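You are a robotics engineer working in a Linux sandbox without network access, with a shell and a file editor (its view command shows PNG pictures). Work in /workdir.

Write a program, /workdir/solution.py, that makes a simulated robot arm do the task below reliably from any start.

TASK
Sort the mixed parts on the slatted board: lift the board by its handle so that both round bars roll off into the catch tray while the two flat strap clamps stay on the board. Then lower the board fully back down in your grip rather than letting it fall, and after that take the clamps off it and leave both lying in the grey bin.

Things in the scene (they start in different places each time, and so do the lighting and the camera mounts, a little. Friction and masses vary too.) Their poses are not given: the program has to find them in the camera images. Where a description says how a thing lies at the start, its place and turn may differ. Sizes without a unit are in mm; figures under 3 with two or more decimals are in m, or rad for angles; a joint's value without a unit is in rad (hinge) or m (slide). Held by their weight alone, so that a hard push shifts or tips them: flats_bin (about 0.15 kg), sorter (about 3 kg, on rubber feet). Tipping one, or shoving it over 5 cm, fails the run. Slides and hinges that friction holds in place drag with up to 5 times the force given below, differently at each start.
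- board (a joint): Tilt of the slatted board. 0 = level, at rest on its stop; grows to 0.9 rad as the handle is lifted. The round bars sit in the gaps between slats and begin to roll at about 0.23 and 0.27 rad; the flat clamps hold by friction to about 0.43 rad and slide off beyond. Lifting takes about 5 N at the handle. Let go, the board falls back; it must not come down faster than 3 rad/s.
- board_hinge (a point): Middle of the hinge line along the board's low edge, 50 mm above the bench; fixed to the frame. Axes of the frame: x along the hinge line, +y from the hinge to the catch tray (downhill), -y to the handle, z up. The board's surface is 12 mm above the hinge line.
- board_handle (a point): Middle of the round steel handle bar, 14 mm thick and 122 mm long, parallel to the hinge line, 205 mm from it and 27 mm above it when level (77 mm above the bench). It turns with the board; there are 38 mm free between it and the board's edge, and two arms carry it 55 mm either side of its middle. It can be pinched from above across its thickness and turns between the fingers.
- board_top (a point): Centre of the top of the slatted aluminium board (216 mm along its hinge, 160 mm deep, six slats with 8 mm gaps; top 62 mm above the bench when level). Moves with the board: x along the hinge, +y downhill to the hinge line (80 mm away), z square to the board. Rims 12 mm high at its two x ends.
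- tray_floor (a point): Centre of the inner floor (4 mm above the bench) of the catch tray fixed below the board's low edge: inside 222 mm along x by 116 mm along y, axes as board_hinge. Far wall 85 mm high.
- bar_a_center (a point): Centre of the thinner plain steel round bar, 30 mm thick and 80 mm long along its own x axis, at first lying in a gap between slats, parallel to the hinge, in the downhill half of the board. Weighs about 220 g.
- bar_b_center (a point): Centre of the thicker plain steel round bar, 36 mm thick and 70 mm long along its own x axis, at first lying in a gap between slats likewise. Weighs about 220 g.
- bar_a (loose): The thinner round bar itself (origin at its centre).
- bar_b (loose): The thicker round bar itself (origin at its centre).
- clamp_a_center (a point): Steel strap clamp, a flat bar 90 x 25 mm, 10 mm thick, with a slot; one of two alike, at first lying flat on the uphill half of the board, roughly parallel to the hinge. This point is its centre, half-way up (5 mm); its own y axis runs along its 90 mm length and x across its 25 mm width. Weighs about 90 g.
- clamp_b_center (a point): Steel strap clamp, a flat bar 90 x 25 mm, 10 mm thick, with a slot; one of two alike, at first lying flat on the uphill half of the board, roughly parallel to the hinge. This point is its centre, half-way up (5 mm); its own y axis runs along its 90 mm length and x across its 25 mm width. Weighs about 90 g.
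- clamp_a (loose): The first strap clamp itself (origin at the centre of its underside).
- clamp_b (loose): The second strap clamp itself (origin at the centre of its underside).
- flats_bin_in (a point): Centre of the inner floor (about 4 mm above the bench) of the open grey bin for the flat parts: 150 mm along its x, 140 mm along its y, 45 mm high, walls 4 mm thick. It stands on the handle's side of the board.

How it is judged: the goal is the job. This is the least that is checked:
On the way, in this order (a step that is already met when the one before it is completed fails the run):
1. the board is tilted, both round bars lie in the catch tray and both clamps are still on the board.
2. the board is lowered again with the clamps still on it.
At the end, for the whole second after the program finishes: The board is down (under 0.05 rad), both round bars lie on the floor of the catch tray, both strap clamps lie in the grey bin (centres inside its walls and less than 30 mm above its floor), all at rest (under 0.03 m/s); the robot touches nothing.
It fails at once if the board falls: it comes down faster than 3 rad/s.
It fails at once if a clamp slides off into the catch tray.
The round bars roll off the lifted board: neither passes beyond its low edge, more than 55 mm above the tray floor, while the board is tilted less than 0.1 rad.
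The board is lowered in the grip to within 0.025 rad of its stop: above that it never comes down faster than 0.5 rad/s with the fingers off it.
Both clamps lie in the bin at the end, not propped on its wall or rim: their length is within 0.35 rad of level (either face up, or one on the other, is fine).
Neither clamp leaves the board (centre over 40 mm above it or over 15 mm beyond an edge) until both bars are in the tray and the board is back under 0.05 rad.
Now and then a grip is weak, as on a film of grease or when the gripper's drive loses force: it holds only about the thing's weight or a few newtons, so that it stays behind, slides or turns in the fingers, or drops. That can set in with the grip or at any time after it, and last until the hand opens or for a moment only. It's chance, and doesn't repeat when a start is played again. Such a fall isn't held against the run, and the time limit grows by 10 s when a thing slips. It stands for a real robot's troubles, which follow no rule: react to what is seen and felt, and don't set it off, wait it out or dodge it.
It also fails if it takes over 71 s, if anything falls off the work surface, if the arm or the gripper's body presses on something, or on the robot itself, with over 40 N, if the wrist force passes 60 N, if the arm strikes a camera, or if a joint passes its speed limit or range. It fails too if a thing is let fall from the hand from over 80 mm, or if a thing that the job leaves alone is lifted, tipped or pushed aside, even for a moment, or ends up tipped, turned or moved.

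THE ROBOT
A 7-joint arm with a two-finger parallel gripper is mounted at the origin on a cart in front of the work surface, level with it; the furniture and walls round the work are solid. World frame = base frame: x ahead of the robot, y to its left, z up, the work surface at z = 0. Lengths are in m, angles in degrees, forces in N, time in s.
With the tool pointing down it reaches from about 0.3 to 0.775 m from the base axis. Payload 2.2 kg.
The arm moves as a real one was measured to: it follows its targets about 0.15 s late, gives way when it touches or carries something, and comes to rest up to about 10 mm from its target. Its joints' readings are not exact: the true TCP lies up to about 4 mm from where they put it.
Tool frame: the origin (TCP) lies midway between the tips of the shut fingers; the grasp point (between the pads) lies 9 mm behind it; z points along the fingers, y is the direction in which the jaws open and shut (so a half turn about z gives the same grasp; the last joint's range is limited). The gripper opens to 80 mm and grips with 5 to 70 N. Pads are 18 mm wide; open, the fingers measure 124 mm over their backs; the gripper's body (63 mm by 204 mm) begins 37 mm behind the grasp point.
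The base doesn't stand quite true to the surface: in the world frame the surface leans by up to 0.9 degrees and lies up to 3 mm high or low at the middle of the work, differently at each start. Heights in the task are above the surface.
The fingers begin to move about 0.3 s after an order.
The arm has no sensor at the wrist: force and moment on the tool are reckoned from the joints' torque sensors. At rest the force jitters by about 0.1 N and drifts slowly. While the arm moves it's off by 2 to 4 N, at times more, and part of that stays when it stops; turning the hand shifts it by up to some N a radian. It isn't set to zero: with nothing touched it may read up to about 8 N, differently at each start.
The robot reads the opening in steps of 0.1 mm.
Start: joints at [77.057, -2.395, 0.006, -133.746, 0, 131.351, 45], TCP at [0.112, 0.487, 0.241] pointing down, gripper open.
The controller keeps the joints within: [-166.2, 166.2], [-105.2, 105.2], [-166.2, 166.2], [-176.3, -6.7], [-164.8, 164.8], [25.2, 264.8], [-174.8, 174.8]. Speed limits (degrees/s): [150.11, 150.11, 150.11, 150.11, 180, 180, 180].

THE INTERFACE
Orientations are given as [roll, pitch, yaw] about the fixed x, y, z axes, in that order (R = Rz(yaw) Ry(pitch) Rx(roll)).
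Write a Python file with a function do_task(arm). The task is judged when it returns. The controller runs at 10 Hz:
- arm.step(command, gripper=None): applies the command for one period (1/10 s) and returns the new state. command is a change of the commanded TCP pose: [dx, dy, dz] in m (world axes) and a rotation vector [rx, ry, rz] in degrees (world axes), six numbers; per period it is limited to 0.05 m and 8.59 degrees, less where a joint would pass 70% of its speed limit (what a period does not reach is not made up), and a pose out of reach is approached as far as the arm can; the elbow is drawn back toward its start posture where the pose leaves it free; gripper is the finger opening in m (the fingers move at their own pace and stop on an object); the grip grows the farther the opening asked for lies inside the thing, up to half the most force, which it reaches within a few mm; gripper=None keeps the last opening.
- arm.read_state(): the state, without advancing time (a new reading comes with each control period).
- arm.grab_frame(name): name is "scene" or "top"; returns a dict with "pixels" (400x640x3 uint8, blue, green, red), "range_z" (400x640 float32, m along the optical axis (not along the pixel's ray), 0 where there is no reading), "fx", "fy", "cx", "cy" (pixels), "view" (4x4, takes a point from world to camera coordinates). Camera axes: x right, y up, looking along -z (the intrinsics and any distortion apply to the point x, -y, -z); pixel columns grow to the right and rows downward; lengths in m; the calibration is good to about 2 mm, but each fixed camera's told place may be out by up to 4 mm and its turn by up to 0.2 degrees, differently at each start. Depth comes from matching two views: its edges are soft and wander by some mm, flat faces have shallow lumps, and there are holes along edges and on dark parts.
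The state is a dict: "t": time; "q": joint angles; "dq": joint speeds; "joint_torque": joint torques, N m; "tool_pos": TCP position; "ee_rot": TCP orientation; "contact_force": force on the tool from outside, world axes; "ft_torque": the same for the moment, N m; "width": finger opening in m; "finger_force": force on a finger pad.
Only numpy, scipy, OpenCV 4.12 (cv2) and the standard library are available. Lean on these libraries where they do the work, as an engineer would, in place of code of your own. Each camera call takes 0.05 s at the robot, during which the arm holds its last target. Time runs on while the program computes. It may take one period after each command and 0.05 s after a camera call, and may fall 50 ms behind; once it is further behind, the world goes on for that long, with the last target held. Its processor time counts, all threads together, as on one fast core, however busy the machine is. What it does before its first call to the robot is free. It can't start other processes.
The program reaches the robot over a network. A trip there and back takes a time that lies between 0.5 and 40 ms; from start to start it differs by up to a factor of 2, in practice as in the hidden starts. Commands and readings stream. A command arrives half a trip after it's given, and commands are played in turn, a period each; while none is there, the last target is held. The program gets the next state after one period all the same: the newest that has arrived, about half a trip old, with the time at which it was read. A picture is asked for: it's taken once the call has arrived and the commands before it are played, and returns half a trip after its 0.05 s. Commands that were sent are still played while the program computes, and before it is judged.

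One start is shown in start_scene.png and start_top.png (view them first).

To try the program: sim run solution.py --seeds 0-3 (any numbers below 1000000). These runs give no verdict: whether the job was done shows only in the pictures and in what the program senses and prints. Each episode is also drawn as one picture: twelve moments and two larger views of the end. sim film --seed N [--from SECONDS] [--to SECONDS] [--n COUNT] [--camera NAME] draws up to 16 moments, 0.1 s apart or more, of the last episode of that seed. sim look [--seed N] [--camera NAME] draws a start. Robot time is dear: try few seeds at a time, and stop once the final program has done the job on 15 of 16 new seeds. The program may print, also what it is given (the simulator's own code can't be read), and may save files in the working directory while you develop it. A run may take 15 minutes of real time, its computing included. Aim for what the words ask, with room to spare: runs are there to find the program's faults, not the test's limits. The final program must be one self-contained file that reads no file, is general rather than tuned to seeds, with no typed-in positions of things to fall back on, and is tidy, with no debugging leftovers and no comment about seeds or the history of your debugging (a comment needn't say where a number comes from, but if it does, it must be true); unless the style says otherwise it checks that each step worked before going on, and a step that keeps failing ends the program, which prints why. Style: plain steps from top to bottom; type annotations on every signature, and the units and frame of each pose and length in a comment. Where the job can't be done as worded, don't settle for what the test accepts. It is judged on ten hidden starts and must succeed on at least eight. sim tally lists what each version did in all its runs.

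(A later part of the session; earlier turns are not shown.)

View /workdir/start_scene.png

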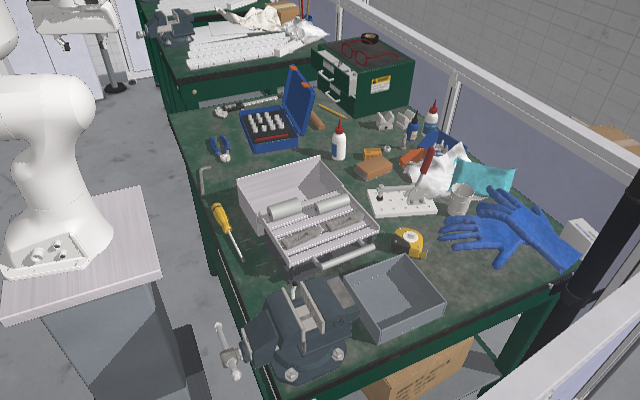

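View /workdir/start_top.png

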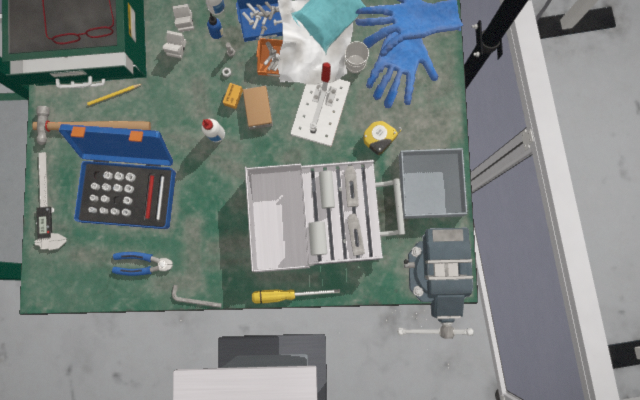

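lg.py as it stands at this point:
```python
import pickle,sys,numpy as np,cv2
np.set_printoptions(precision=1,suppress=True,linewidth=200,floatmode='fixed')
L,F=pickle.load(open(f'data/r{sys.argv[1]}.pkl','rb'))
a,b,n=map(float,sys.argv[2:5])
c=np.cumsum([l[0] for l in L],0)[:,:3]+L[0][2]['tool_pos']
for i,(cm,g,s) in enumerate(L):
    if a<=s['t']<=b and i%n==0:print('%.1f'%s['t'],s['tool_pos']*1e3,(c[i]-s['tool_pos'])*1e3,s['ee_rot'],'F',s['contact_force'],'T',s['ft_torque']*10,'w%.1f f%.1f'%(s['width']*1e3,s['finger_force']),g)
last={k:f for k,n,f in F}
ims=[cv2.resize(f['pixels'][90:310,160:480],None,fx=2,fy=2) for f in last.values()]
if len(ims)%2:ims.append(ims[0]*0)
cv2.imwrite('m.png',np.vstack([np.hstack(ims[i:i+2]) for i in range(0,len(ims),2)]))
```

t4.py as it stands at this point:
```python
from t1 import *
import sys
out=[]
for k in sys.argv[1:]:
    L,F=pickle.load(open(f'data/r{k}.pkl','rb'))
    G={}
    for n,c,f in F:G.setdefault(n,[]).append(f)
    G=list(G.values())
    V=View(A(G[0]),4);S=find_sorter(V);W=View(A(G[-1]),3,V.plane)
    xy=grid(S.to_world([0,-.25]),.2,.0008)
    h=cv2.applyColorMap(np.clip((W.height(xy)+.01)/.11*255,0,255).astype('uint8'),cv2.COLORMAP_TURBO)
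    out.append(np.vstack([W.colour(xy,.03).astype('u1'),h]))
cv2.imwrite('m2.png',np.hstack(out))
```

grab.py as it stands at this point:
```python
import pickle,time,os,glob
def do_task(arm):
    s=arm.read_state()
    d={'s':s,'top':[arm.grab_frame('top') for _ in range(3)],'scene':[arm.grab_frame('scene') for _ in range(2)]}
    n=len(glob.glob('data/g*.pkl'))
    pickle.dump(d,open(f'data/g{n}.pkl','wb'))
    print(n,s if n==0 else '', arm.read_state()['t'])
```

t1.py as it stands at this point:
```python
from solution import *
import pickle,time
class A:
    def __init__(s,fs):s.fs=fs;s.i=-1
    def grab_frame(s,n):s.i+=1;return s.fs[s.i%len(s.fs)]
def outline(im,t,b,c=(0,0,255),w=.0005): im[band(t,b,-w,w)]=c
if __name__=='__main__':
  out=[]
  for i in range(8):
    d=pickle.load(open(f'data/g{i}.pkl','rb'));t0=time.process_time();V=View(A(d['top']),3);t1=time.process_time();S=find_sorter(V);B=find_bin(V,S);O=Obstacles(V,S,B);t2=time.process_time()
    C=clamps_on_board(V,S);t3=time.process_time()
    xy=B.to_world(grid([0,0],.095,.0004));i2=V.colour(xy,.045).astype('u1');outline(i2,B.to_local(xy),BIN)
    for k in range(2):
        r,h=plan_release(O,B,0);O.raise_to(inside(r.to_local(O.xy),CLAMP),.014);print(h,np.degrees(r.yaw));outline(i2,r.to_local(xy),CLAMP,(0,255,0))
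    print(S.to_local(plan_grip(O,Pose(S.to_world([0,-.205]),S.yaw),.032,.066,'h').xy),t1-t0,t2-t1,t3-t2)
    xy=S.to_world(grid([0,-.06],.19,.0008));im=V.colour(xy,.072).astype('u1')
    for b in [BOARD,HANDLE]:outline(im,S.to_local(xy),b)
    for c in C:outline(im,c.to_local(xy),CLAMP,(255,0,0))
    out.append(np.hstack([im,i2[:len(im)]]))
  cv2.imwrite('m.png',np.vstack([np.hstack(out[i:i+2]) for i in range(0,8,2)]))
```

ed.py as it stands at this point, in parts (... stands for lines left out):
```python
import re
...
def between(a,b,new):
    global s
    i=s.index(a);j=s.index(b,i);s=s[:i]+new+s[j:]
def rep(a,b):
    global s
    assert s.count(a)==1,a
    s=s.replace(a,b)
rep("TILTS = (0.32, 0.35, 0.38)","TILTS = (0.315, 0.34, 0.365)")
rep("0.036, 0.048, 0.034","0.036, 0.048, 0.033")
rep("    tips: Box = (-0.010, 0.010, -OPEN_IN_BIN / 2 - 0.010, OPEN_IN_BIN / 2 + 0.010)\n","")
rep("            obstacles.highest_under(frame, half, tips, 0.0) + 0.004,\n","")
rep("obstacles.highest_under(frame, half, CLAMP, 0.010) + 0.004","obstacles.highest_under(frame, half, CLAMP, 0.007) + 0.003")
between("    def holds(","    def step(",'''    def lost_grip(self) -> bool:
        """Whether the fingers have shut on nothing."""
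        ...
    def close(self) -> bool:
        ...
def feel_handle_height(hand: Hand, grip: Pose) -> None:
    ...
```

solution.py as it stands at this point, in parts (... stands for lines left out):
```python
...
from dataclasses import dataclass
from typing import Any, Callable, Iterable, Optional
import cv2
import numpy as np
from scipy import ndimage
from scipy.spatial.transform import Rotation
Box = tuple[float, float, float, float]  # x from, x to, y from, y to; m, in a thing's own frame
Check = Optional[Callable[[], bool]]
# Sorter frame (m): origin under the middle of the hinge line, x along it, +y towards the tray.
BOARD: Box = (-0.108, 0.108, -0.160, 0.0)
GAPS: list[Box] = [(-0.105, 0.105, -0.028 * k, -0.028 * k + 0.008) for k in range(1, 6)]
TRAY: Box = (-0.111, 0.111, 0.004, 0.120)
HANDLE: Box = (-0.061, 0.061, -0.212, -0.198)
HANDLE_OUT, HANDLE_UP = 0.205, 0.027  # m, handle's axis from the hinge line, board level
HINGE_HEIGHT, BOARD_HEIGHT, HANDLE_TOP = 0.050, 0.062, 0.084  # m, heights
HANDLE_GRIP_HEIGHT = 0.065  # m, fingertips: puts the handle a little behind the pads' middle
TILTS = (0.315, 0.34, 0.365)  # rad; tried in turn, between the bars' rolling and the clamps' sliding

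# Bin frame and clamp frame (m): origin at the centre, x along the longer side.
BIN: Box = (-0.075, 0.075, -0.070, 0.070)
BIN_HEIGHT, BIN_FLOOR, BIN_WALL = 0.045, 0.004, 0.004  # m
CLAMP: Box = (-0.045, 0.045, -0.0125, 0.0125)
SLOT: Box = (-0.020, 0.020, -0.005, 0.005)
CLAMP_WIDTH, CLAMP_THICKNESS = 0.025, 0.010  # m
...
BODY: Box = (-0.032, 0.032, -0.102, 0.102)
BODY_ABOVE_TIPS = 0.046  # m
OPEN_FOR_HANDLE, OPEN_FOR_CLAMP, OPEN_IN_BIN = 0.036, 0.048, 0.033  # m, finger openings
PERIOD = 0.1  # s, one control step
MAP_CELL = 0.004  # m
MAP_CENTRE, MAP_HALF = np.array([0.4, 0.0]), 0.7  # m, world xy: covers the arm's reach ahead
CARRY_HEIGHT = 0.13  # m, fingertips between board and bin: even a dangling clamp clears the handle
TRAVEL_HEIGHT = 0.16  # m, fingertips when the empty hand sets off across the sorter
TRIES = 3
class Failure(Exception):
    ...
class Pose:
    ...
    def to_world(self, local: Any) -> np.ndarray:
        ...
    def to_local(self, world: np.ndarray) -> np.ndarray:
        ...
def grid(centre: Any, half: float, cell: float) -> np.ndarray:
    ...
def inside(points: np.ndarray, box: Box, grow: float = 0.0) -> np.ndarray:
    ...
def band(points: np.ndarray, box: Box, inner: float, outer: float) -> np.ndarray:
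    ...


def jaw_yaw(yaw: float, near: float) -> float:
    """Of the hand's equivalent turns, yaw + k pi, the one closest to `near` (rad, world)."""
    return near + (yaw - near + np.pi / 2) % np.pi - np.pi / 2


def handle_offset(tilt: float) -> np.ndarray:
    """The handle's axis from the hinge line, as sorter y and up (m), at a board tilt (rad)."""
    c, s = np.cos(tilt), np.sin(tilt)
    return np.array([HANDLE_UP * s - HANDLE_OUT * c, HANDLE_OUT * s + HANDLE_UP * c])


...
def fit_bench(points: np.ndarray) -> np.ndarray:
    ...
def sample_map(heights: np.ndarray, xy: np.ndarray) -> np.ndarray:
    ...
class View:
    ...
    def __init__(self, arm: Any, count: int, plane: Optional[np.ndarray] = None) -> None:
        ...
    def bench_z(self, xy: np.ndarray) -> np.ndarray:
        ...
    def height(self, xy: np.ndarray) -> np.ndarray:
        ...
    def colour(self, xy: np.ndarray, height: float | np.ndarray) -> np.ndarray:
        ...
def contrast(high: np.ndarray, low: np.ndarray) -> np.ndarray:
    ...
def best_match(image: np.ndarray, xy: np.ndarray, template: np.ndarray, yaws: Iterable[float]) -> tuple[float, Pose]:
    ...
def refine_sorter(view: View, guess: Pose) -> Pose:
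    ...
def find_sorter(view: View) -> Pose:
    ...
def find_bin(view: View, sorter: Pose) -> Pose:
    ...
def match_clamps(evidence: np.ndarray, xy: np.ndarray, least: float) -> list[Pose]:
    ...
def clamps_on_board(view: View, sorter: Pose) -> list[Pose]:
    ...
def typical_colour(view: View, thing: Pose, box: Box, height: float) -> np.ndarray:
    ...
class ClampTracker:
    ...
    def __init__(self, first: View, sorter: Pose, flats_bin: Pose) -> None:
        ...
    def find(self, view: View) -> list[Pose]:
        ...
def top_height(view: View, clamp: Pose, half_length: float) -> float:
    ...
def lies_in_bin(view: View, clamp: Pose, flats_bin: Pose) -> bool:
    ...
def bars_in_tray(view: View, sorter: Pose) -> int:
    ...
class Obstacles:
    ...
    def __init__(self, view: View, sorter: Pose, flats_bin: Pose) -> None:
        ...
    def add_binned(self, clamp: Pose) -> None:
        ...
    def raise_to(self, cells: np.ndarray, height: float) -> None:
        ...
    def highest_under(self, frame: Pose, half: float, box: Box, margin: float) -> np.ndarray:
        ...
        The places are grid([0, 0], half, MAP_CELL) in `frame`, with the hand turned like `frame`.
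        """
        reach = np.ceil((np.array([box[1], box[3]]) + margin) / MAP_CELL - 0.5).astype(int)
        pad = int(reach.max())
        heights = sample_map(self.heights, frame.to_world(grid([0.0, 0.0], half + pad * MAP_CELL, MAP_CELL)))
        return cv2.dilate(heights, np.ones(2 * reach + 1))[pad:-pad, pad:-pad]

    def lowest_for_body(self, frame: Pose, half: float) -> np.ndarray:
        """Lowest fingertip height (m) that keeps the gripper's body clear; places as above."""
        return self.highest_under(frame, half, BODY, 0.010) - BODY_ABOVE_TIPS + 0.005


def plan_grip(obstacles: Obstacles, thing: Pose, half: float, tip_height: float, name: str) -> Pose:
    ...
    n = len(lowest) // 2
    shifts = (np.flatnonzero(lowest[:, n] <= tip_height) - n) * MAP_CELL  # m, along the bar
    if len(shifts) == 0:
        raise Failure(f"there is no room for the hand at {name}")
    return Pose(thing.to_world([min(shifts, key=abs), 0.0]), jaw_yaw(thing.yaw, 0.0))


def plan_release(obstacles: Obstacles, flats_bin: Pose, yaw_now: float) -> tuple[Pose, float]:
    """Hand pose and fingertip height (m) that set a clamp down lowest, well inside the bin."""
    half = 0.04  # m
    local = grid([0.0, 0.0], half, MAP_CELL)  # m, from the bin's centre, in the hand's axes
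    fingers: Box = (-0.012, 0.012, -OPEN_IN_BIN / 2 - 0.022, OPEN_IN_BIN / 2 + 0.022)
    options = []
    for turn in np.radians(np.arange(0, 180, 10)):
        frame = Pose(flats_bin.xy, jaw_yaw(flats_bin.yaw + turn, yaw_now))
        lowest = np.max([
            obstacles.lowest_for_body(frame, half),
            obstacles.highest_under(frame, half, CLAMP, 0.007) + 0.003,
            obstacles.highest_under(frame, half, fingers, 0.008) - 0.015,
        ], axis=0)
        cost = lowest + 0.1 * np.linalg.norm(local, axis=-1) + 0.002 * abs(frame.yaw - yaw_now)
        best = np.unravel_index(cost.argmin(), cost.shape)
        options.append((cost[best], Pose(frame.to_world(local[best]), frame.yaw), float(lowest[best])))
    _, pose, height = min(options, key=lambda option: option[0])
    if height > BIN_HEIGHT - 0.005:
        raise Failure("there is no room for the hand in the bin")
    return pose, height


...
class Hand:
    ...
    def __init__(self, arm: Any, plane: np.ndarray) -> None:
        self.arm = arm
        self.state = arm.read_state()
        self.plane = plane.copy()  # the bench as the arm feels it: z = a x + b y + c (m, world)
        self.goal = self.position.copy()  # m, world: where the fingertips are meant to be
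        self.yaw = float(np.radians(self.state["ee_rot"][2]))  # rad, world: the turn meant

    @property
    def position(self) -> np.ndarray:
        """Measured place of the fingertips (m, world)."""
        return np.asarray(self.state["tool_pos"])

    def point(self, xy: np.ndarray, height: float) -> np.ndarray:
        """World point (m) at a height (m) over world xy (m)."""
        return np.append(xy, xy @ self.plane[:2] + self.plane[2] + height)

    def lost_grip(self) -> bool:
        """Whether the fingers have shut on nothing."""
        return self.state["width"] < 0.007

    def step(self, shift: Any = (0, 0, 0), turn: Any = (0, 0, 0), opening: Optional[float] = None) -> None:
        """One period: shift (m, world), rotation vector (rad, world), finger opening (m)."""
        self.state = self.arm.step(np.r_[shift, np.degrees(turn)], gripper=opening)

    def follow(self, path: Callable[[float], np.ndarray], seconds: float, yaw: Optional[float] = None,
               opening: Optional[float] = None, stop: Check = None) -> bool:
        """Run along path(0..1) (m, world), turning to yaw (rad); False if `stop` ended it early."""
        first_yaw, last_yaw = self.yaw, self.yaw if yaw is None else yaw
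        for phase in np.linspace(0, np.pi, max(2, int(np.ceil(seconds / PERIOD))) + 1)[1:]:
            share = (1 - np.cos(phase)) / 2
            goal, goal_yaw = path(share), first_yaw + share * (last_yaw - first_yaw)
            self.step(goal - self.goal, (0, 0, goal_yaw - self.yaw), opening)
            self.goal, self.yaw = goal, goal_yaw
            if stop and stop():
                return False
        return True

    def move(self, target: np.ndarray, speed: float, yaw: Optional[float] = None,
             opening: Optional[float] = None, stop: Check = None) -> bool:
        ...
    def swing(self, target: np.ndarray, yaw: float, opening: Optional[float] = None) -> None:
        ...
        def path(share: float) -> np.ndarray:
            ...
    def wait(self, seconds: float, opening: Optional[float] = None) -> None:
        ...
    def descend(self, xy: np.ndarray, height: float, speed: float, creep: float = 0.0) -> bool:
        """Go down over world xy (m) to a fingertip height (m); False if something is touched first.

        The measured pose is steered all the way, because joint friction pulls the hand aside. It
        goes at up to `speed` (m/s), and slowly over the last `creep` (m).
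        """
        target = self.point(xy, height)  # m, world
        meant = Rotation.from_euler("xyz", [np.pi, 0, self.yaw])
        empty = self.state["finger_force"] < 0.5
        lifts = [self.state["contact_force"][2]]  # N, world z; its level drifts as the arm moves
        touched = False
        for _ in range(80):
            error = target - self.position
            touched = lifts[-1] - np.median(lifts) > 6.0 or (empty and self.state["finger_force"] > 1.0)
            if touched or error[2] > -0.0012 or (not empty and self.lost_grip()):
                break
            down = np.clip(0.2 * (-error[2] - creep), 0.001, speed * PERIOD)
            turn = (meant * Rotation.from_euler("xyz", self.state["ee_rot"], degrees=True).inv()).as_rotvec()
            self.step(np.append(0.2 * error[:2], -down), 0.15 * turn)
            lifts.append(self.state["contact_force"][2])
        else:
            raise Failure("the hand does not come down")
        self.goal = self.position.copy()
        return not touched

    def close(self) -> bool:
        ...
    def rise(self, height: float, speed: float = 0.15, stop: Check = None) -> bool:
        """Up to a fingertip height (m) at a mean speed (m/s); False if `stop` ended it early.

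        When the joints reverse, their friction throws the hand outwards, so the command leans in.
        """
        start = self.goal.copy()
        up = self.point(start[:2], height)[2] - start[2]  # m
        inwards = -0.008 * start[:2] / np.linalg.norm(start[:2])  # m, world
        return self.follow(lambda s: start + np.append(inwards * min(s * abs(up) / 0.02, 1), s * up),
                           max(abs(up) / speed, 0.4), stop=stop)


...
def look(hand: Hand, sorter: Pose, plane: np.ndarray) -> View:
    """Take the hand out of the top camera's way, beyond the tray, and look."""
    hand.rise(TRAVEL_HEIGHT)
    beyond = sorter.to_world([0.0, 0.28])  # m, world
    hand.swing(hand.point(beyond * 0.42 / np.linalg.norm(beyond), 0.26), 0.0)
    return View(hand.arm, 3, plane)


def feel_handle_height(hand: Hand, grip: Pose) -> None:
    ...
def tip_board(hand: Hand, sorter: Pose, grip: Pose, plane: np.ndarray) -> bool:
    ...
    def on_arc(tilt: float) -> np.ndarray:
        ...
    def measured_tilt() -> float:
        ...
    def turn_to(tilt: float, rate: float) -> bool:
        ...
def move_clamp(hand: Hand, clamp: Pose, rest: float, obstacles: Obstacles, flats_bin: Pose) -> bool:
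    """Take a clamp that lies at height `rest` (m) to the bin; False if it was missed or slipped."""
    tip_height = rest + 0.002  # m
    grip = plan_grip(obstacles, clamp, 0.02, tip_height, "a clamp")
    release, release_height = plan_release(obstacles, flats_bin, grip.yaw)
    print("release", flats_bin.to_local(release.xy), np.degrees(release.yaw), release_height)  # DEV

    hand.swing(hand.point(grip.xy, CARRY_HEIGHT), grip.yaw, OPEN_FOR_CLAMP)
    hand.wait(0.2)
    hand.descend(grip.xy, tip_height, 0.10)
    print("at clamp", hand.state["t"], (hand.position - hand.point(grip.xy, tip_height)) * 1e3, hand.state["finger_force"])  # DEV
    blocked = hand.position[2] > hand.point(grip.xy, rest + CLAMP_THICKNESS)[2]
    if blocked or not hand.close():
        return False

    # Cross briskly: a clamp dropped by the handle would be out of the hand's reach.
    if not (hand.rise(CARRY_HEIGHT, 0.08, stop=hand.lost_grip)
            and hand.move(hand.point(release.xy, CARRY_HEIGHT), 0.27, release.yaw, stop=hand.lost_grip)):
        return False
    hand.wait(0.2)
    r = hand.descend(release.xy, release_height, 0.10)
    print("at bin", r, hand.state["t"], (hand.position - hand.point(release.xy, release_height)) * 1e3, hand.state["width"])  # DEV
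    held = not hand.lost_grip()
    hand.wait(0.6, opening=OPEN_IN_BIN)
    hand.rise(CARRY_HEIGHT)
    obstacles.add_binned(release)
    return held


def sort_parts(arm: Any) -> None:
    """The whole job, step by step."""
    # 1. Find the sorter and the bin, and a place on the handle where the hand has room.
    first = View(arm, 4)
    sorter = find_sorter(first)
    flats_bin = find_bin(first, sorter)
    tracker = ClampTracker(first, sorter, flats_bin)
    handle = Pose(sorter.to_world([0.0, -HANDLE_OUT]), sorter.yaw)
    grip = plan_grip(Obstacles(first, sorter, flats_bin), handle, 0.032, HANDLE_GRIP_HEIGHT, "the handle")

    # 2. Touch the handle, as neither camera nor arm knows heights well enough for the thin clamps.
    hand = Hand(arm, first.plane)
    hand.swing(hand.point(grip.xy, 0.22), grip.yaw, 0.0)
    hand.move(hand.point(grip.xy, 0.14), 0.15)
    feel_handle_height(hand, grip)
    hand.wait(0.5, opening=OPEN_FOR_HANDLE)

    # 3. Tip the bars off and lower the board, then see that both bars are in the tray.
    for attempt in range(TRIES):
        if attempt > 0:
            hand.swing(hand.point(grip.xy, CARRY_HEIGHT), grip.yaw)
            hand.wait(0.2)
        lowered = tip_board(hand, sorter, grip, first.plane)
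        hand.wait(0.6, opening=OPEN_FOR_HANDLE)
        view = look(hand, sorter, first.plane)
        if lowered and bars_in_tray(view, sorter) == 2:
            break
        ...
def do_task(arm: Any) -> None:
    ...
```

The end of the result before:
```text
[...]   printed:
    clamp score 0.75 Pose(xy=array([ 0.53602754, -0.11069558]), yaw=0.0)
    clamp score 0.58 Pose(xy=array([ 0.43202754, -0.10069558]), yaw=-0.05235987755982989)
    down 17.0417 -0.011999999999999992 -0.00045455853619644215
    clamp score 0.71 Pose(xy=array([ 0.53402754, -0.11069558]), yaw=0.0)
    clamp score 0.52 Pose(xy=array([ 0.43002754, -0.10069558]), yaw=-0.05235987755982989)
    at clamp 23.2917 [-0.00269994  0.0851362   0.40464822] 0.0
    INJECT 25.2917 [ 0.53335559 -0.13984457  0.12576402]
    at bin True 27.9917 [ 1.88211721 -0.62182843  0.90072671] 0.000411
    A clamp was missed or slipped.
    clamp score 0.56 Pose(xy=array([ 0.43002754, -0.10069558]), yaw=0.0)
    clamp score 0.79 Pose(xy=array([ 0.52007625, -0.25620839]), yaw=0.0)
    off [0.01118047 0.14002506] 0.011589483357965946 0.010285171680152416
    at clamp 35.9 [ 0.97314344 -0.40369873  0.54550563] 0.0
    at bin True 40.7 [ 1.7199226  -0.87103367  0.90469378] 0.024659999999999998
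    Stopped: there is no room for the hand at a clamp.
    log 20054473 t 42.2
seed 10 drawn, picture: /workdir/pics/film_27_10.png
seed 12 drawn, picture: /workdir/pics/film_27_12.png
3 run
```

```bash
cd /workdir; python3 lg.py 17538434 14.5 19.5 2 | cut -c1-150; python3 t4.py 18293099 20054473
```

View /workdir/m2.png

```text
14.5 [ 500.9 -290.4  129.7] [3.4 0.3 4.8] [179.5  -0.2   4.3] F [-5.4  4.5 -1.3] T [-1.9 11.4 -2.5] w13.2 f35.0 None
14.7 [ 500.8 -290.4  129.6] [ 3.8 -2.9 -1.4] [179.5  -0.3   4.2] F [-2.7  4.7 -1.4] T [-1.1  5.8 -2.5] w13.2 f35.0 0.019152000000000002
14.9 [ 500.6 -291.0  128.1] [ 4.2 -6.1 -7.9] [179.6  -0.2   4.2] F [ 0.7  4.3 -0.2] T [-1.8 -2.8 -2.3] w13.2 f35.0 None
15.1 [ 499.0 -295.1  120.2] [ 6.1 -5.8 -9.3] [179.7   0.0   3.8] F [-1.9  2.4  3.4] T [-2.8  2.7 -2.2] w18.9 f1.3 0.0
15.3 [ 498.7 -299.8  109.5] [ 6.6 -4.7 -8.3] [179.7   0.1   3.4] F [-3.3  2.6  2.7] T [-3.7  3.1 -2.2] w19.2 f1.5 None
15.5 [ 499.1 -304.8  100.7] [ 6.4 -2.5 -8.6] [179.5   0.1   3.1] F [-2.3  1.9  1.9] T [-6.0  3.2 -2.1] w12.7 f35.0 None
15.7 [ 499.2 -306.6   92.4] [ 6.4 -2.7 -8.2] [179.6   0.2   3.0] F [-2.1  2.0  1.7] T [-4.6  2.4 -1.5] w12.6 f35.0 None
15.9 [ 499.3 -308.1   84.3] [ 6.4 -2.4 -5.8] [179.6   0.2   2.9] F [-0.8  2.8  1.7] T [-3.0  2.7 -2.7] w12.5 f34.8 None
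16.1 [ 499.5 -308.9   79.4] [ 6.3 -2.2 -3.8] [179.6   0.3   2.9] F [-7.6  5.4  8.3] T [ 5.2 16.3 -1.2] w12.5 f35.1 None
16.3 [ 499.5 -308.9   79.4] [ 6.3 -2.3 -4.1] [179.6   0.3   2.9] F [-7.1  5.4  8.9] T [ 5.3 14.8 -1.2] w12.5 f35.2 None
16.5 [ 499.5 -308.9   79.4] [ 6.3 -2.3 -4.1] [179.6   0.3   2.9] F [-7.2  5.4  8.9] T [ 5.1 14.7 -1.2] w12.5 f35.2 None
16.7 [ 499.5 -308.9   79.4] [ 6.3 -2.8 -6.6] [179.6   0.3   2.9] F [-7.0  5.6  8.8] T [ 5.4 14.5 -1.2] w12.5 f35.2 None
16.9 [ 499.4 -309.0   79.3] [ 6.4 -3.2 -9.0] [179.6   0.3   2.9] F [-6.6  5.6  9.5] T [ 5.9 13.4 -1.1] w12.5 f35.2 None
17.1 [ 499.4 -308.9   79.2] [  6.5  -3.6 -11.4] [179.6   0.3   2.9] F [-6.7  6.2 11.7] T [ 6.3 13.8 -1.4] w12.5 f35.3 None
17.3 [ 499.4 -308.9   79.1] [  6.6  -4.0 -13.7] [179.6   0.3   2.9] F [-6.8  6.4 13.8] T [ 7.2 14.0 -1.2] w12.5 f35.5 None
17.5 [ 499.3 -308.9   79.1] [  6.6  -4.3 -16.1] [179.6   0.3   2.9] F [-7.1  6.9 15.8] T [ 7.8 14.3 -1.3] w12.5 f35.6 None
17.7 [ 499.3 -308.9   79.0] [  6.7  -4.6 -18.5] [179.7   0.3   2.9] F [-7.3  7.2 17.8] T [ 8.6 14.6 -1.4] w12.5 f35.7 None
17.9 [ 499.3 -308.9   78.9] [  6.7  -4.6 -18.4] [179.7   0.3   2.9] F [-7.4  7.1 18.8] T [ 8.8 14.8 -1.1] w12.5 f35.8 None
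18.1 [ 499.3 -308.9   78.9] [  6.7  -4.6 -18.4] [179.7   0.3   2.9] F [-7.3  7.1 18.8] T [ 8.7 14.8 -1.2] w12.5 f35.8 0.036
18.3 [ 499.3 -308.4   75.8] [  6.7  -5.1 -15.3] [179.7   0.3   3.0] F [-0.6  4.8  2.9] T [ 0.7  1.1 -3.2] w17.3 f0.0 0.036
18.5 [ 499.8 -307.8   60.2] [ 6.1 -5.8  0.3] [179.7   0.4   3.1] F [-1.5  5.2  3.0] T [ 2.2  2.9 -3.1] w34.4 f0.0 0.036
18.7 [ 503.0 -309.8   61.4] [-3.2  0.1 17.3] [179.5   0.1   3.1] F [-1.3  5.5  2.5] T [ 1.5  1.8 -3.6] w36.0 f0.0 None
18.9 [ 507.9 -312.7   76.1] [-8.8  3.3 43.4] [178.9  -0.9   3.1] F [-1.5  5.1  0.8] T [ 1.6  1.7 -2.9] w36.0 f0.0 None
19.1 [ 511.1 -314.1  121.4] [-12.0   4.8  30.9] [178.6  -1.6   3.0] F [-2.5  4.4  3.1] T [ 1.6  2.1 -2.1] w36.0 f0.0 None
19.3 [ 507.1 -311.5  156.0] [-7.0  5.8  1.8] [178.8  -1.5   3.0] F [-1.9  6.3  4.6] T [ 2.1  2.6 -3.9] w36.0 f0.0 None
```

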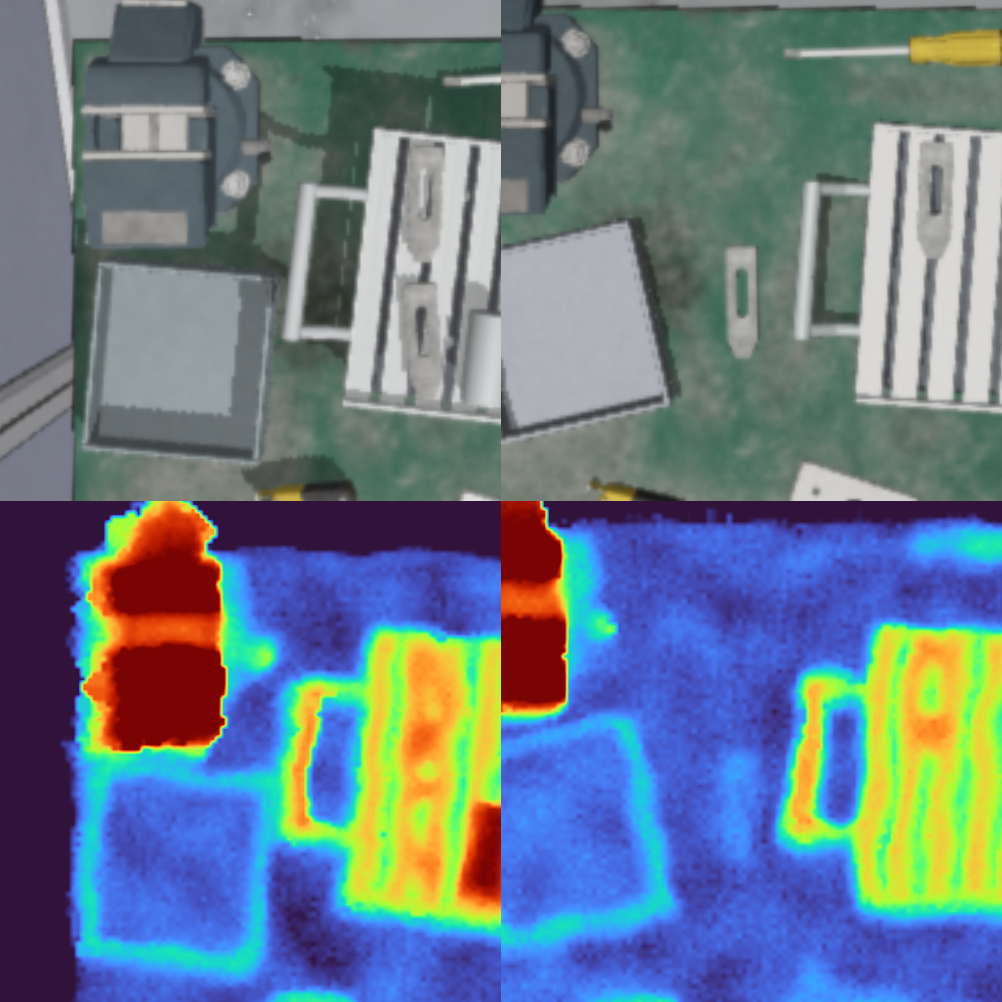

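```bash
cd /workdir; cat > ed5.py <<'E'
exec(open('ed.py').read().split('rep("TILTS')[0])
between("    def lowest_for_body(","def plan_release",'''
def plan_grip(obstacles: Obstacles, thing: Pose, tip_height: float, shift_limit: float,
              leans: Iterable[float], name: str) -> tuple[Pose, float]:
    """Hand pose across a bar that leaves the gripper's body room, and the hand's lean (rad).

    The fingertips go to tip_height (m), within shift_limit (m) of the bar's middle. A lean tips the
    hand about the bar towards the thing's +y, which raises the body's other end.
    """
    local = grid([0.0, 0.0], 0.12, MAP_CELL)  # m, hand frame
    under_body = inside(local, BODY, 0.010)
    options = []
    for shift in np.arange(-shift_limit, shift_limit + 1e-6, MAP_CELL):
        heights = sample_map(obstacles.heights, thing.to_world(local + [shift, 0.0]))
        for lean in leans:
            underside = tip_height + BODY_ABOVE_TIPS / np.cos(lean) - local[..., 1] * np.tan(lean)  # m, heights
            room = (underside - heights)[under_body].min()  # m
            options.append((min(room, 0.008) - 0.05 * abs(shift) - 0.01 * lean, room, shift, lean))
    _, room, shift, lean = max(options)
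    print("grip", name, round(room, 4), round(shift, 3), lean)  # DEV
    if room < 0.002:
        raise Failure(f"there is no room for the hand at {name}")
    aside = -HANDLE_DEPTH * np.sin(lean)  # m: keeps the bar on the leaning hand's axis
    return Pose(thing.to_world([shift, aside]), jaw_yaw(thing.yaw, 0.0)), lean


''')
rep("HANDLE_GRIP_HEIGHT = 0.065  # m, fingertips: puts the handle a little behind the pads' middle",
"""HANDLE_DEPTH = 0.012  # m, from the fingertips to the gripped handle's axis: past the pads' middle
HANDLE_GRIP_HEIGHT = HINGE_HEIGHT + HANDLE_UP - HANDLE_DEPTH  # m, fingertips
HANDLE_LEANS = (0.0, 0.17, 0.25)  # rad, the hand's lean towards the tray when something tall is near""")
between("        lowest = np.max([","        best = np",'''        under_clamp = obstacles.highest_under(frame, half, CLAMP, 0.007)  # m, heights
        lowest = np.max([
            under_clamp + 0.003,
            obstacles.highest_under(frame, half, fingers, 0.008) - 0.015,
            obstacles.highest_under(frame, half, BODY, 0.010) - BODY_ABOVE_TIPS + 0.005,
        ], axis=0)
        lowest[under_clamp > 0.03] = np.inf  # over a wall
        cost = lowest + 0.1 * np.linalg.norm(local, axis=-1) + 0.002 * abs(frame.yaw - yaw_now)
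''')
rep("    if height > BIN_HEIGHT - 0.005:","    if height > 0.06:")
rep('grip = plan_grip(obstacles, clamp, 0.02, tip_height, "a clamp")','grip, _ = plan_grip(obstacles, clamp, tip_height, 0.02, [0.0], "a clamp")')
rep('''    grip = plan_grip(Obstacles(first, sorter, flats_bin), handle, 0.032, HANDLE_GRIP_HEIGHT, "the handle")
''','''    obstacles = Obstacles(first, sorter, flats_bin)
    grip, lean = plan_grip(obstacles, handle, HANDLE_GRIP_HEIGHT, 0.032, HANDLE_LEANS, "the handle")
    at_handle = pointing_down(grip.yaw, -lean * np.array([np.cos(sorter.yaw), np.sin(sorter.yaw), 0.0]))
''')
rep("def handle_offset(",'''def pointing_down(yaw: float, lean: Any = (0, 0, 0)) -> Rotation:
    """Hand orientation (world): fingers down at a yaw (rad), then tipped by a rotation vector (rad)."""
    return Rotation.from_rotvec(lean) * Rotation.from_euler("xyz", [np.pi, 0, yaw])


def handle_offset(''')
rep("hand.swing(hand.point(grip.xy, 0.22), grip.yaw, 0.0)","hand.swing(hand.point(grip.xy, 0.22), at_handle, 0.0)")
rep("hand.swing(hand.point(grip.xy, CARRY_HEIGHT), grip.yaw)","hand.swing(hand.point(grip.xy, CARRY_HEIGHT), at_handle)")
rep("grip.yaw, OPEN_FOR_CLAMP","pointing_down(grip.yaw), OPEN_FOR_CLAMP")
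rep("0.26), 0.0)","0.26), pointing_down(0.0))")
rep('''        self.yaw = float(np.radians(self.state["ee_rot"][2]))  # rad, world: the turn meant''','''        self.attitude = self.orientation  # world: how the hand is meant to be turned''')
rep('''    def point(self''','''    @property
    def orientation(self) -> Rotation:
        """Measured orientation of the hand (world)."""
        return Rotation.from_euler("xyz", self.state["ee_rot"], degrees=True)

    def point(self''')
between("    def follow(","    def wait(",'''    def follow(self, path: Callable[[float], np.ndarray], seconds: float, attitude: Optional[Rotation] = None,
               opening: Optional[float] = None, stop: Check = None) -> bool:
        """Run along path(0..1) (m, world), turning to attitude (world); False if `stop` ended it early."""
        turn = np.zeros(3) if attitude is None else (attitude * self.attitude.inv()).as_rotvec()  # rad, world
        seconds = max(seconds, np.linalg.norm(turn) / 0.85, 0.4)
        shares = (1 - np.cos(np.linspace(0, np.pi, int(np.ceil(seconds / PERIOD)) + 1))) / 2
        for share, advance in zip(shares[1:], np.diff(shares)):
            goal = path(share)
            self.step(goal - self.goal, advance * turn, opening)
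            self.goal, self.attitude = goal, Rotation.from_rotvec(advance * turn) * self.attitude
            if stop and stop():
                return False
        return True

    def move(self, target: np.ndarray, speed: float, attitude: Optional[Rotation] = None, stop: Check = None) -> bool:
        """Straight line to target (m, world) at a mean speed (m/s); False if `stop` ended it early."""
        start = self.goal.copy()
        seconds = float(np.linalg.norm(target - start)) / speed
        return self.follow(lambda s: start + s * (target - start), seconds, attitude, stop=stop)

    def swing(self, target: np.ndarray, attitude: Rotation, opening: Optional[float] = None) -> None:
        """Arc round the robot's base to target (m, world), setting the finger opening (m) on the way."""
        a, b = (np.array([np.hypot(p[0], p[1]), np.arctan2(p[1], p[0]), p[2]]) for p in (self.goal, target))

        def path(share: float) -> np.ndarray:
            radius, bearing, z = a + share * (b - a)  # m, rad, m; world
            return np.array([radius * np.cos(bearing), radius * np.sin(bearing), z])

        length = float(np.linalg.norm((b - a) * [1, max(a[0], b[0]), 1]))  # m
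        self.follow(path, length / 0.30, attitude, opening)

''')
rep('''        meant = Rotation.from_euler("xyz", [np.pi, 0, self.yaw])
''','')
rep('''(meant * Rotation.from_euler("xyz", self.state["ee_rot"], degrees=True).inv()).as_rotvec()''','''(self.attitude * self.orientation.inv()).as_rotvec()  # rad, world''')
rep("max(abs(up) / speed, 0.4), stop=stop","abs(up) / speed, stop=stop")
between("    if not (hand.rise(CARRY","    r = hand.descend",'''    if not (hand.rise(CARRY_HEIGHT, 0.08, stop=hand.lost_grip)
            and hand.move(over_bin, 0.27, pointing_down(release.yaw), stop=hand.lost_grip)):
        return False
    hand.wait(0.2)
    if hand.lost_grip():
        return False
''')
rep("    # Cross briskly","    over_bin = hand.point(release.xy, CARRY_HEIGHT)  # m, world\n    # Cross briskly")
open('solution.py','w').write(s)
E
python3 ed5.py
cat > grab.py <<'E'
import pickle
def do_task(arm):
    fs=[arm.grab_frame('top') for _ in range(4)]
    k='%08d'%(int(abs(fs[0]['view'][0,3])*1e8)%10**8)
    pickle.dump(fs,open(f'data/s{k}.pkl','wb'));print(k)
E
sim run grab.py --seeds 100-139 > grab.out; cat > t5.py <<'E'
from t1 import *
import re,io,contextlib
txt=open('grab.out').read();ks=re.findall(r'seed (\d+): ran.*?\n\s+(\d{8})',txt,re.S)
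out=[]
for sd,k in [('11',None)]+ks:
    fs=pickle.load(open(f'data/s{k}.pkl','rb')) if k else [f for _,_,f in pickle.load(open('data/r18293099.pkl','rb'))[1]]
    b=io.StringIO();msg=''
    with contextlib.redirect_stdout(b):
      try:
        V=View(A(fs),4);S=find_sorter(V);B=find_bin(V,S);O=Obstacles(V,S,B);C=clamps_on_board(V,S)
        xy=grid(S.to_world([0,-.17]),.27,.002);im=V.colour(xy,.06).astype('u1')
        for bx in [BOARD,HANDLE]:outline(im,S.to_local(xy),bx,w=.001)
        outline(im,B.to_local(xy),BIN,w=.001)
        for c in C:outline(im,c.to_local(xy),CLAMP,(255,0,0),w=.001)
        cv2.putText(im,sd,(5,20),0,.6,(0,255,255),2);out.append(im)
        plan_grip(O,Pose(S.to_world([0,-.205]),S.yaw),HANDLE_GRIP_HEIGHT,.032,HANDLE_LEANS,'h')
        for c in C:
            r,h=plan_release(O,B,c.yaw);O.add_binned(r);msg+=' rel %.3f %d'%(h,np.degrees(r.yaw))
        outline(im,r.to_local(xy),BODY,(0,255,255),w=.001)
      except Failure as e:msg+=str(e)
    print(sd,S.xy.round(3),round(np.degrees(S.yaw)),re.findall(r'score (\S+)',b.getvalue()),re.findall(r'grip h(.*)',b.getvalue()),msg)
out.append(out[0]*0)
cv2.imwrite('m.png',np.vstack([np.hstack(out[i:i+7]) for i in range(0,42,7)]))
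E
python3 t5.py
```

View /workdir/m.png

```text
11 [ 0.474 -0.13 ] -6 ['0.7', '0.49'] [' 0.0087 0.004 0.17']  rel 0.007 -14 rel 0.017 -14
100 [ 0.481 -0.135] -6 ['0.69', '0.65'] [' 0.0127 0.032 0.0']  rel 0.007 -6 rel 0.017 -6
101 [ 0.492 -0.07 ] 2 ['0.82', '0.52'] [' 0.027 0.0 0.0']  rel 0.007 1 rel 0.017 2
102 [ 0.521 -0.138] -3 ['0.73', '0.63'] [' 0.027 0.0 0.0']  rel 0.007 -41 rel 0.017 -41
103 [ 0.482 -0.004] 5 ['0.61', '0.61'] [' 0.027 0.0 0.0']  rel 0.007 0 rel 0.017 0
104 [ 0.495 -0.081] -5 ['0.67', '0.52'] [' 0.027 0.0 0.0']  rel 0.007 -24 rel 0.017 -23
105 [ 0.488 -0.109] 0 ['0.67', '0.51'] [' 0.0258 0.0 0.0']  rel 0.007 -34 rel 0.017 -34
106 [ 0.497 -0.049] 0 ['0.65', '0.45'] [' 0.027 0.0 0.0']  rel 0.007 5 rel 0.017 -14
107 [ 0.491 -0.106] 3 ['0.73', '0.48'] [' 0.027 0.0 0.0']  rel 0.007 -31 rel 0.017 -31
108 [ 0.473 -0.136] -2 ['0.81', '0.69'] [' 0.0146 0.02 0.0']  rel 0.007 -14 rel 0.017 -4
109 [ 0.499 -0.106] -2 ['0.65', '0.59'] [' 0.027 0.0 0.0']  rel 0.007 -26 rel 0.017 -27
110 [ 0.525 -0.025] 0 ['0.46', '0.34'] [' 0.027 0.0 0.0']  rel 0.007 -4
111 [ 0.483 -0.157] 2 ['0.64', '0.57'] [' 0.027 0.0 0.0']  rel 0.007 -36 rel 0.017 -36
112 [ 0.489 -0.093] -6 ['0.74', '0.71'] [' 0.0163 0.0 0.0']  rel 0.007 -11 rel 0.017 -10
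113 [ 0.507 -0.111] 2 ['0.68', '0.63'] [' 0.027 0.0 0.0']  rel 0.007 -49 rel 0.017 -49
114 [ 0.488 -0.062] 3 ['0.76', '0.74'] [' 0.027 0.0 0.0']  rel 0.007 -29 rel 0.017 -30
115 [ 0.478 -0.044] 4 ['0.76', '0.52'] [' 0.027 0.0 0.0']  rel 0.007 3 rel 0.017 13
116 [ 0.471 -0.129] 6 ['0.7', '0.51'] [' 0.027 0.0 0.0']  rel 0.007 -44 rel 0.017 -33
117 [ 0.495 -0.09 ] -2 ['0.68', '0.58'] [' 0.027 0.0 0.0']  rel 0.007 -33 rel 0.017 -23
118 [ 0.487 -0.009] -4 ['0.55', '0.48'] [' 0.027 0.0 0.0']  rel 0.007 4 rel 0.017 -6
119 [ 0.476 -0.036] -5 ['0.74', '0.57'] [' 0.027 0.0 0.0']  rel 0.007 -13 rel 0.017 -2
120 [ 0.498 -0.042] 2 ['0.63', '0.59'] [' 0.027 0.0 0.0']  rel 0.007 -26 rel 0.017 -26
121 [ 0.515 -0.023] 1 ['0.64', '0.54'] [' 0.027 0.0 0.0']  rel 0.007 -60 rel 0.017 -60
122 [ 0.52  -0.027] -4 ['0.82', '0.77'] [' 0.027 0.0 0.0']  rel 0.007 -6 rel 0.017 3
123 [ 0.514 -0.054] -4 ['0.61', '0.45'] [' 0.027 0.0 0.0']  rel 0.007 -11 rel 0.017 -1
124 [ 0.51  -0.114] 3 ['0.66', '0.64'] [' 0.027 0.0 0.0']  rel 0.007 -27 rel 0.017 -26
125 [ 0.52  -0.011] -4 ['0.69', '0.6'] [' 0.027 0.0 0.0']  rel 0.007 -12 rel 0.017 -12
126 [ 0.478 -0.11 ] -6 ['0.7', '0.66'] [' 0.0102 0.0 0.17']  rel 0.007 -6 rel 0.017 -6
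127 [ 0.484 -0.031] 6 ['0.65', '0.59'] [' 0.027 0.0 0.0']  rel 0.007 5 rel 0.017 -4
128 [ 0.459 -0.124] -1 ['0.73', '0.72'] [' 0.0144 0.024 0.0']  rel 0.007 -6 rel 0.017 -17
129 [ 0.477 -0.01 ] 6 ['0.68', '0.68'] [' 0.027 0.0 0.0']  rel 0.007 11 rel 0.017 1
130 [ 0.513 -0.109] -2 ['0.83', '0.71'] [' 0.027 0.0 0.0']  rel 0.007 -24 rel 0.017 -13
131 [ 0.5   -0.014] -5 ['0.61', '0.6'] [' 0.027 0.0 0.0']  rel 0.007 -8 rel 0.017 1
132 [ 0.501 -0.035] 6 ['0.66', '0.52'] [' 0.027 0.0 0.0']  rel 0.007 10 rel 0.017 10
133 [ 0.482 -0.083] 1 ['0.65', '0.58'] [' 0.027 0.0 0.0']  rel 0.007 3 rel 0.017 2
134 [ 0.489 -0.047] 4 ['0.7', '0.68'] [' 0.027 0.0 0.0']  rel 0.007 4 rel 0.017 -6
135 [ 0.49  -0.044] 7 ['0.71', '0.68'] [' 0.027 0.0 0.0']  rel 0.007 66 rel 0.017 -53
136 [ 0.5   -0.154] -2 ['0.6', '0.52'] [' 0.027 0.0 0.0']  rel 0.007 -37 rel 0.017 -46
137 [ 0.498 -0.033] 1 ['0.81', '0.7'] [' 0.027 0.0 0.0']  rel 0.007 0 rel 0.017 0
138 [ 0.493 -0.049] 6 ['0.76', '0.57'] [' 0.027 0.0 0.0']  rel 0.007 4 rel 0.017 4
139 [ 0.496 -0.128] -6 ['0.84', '0.52'] [' 0.0117 0.02 0.0']  rel 0.007 -29 rel 0.017 -28
```

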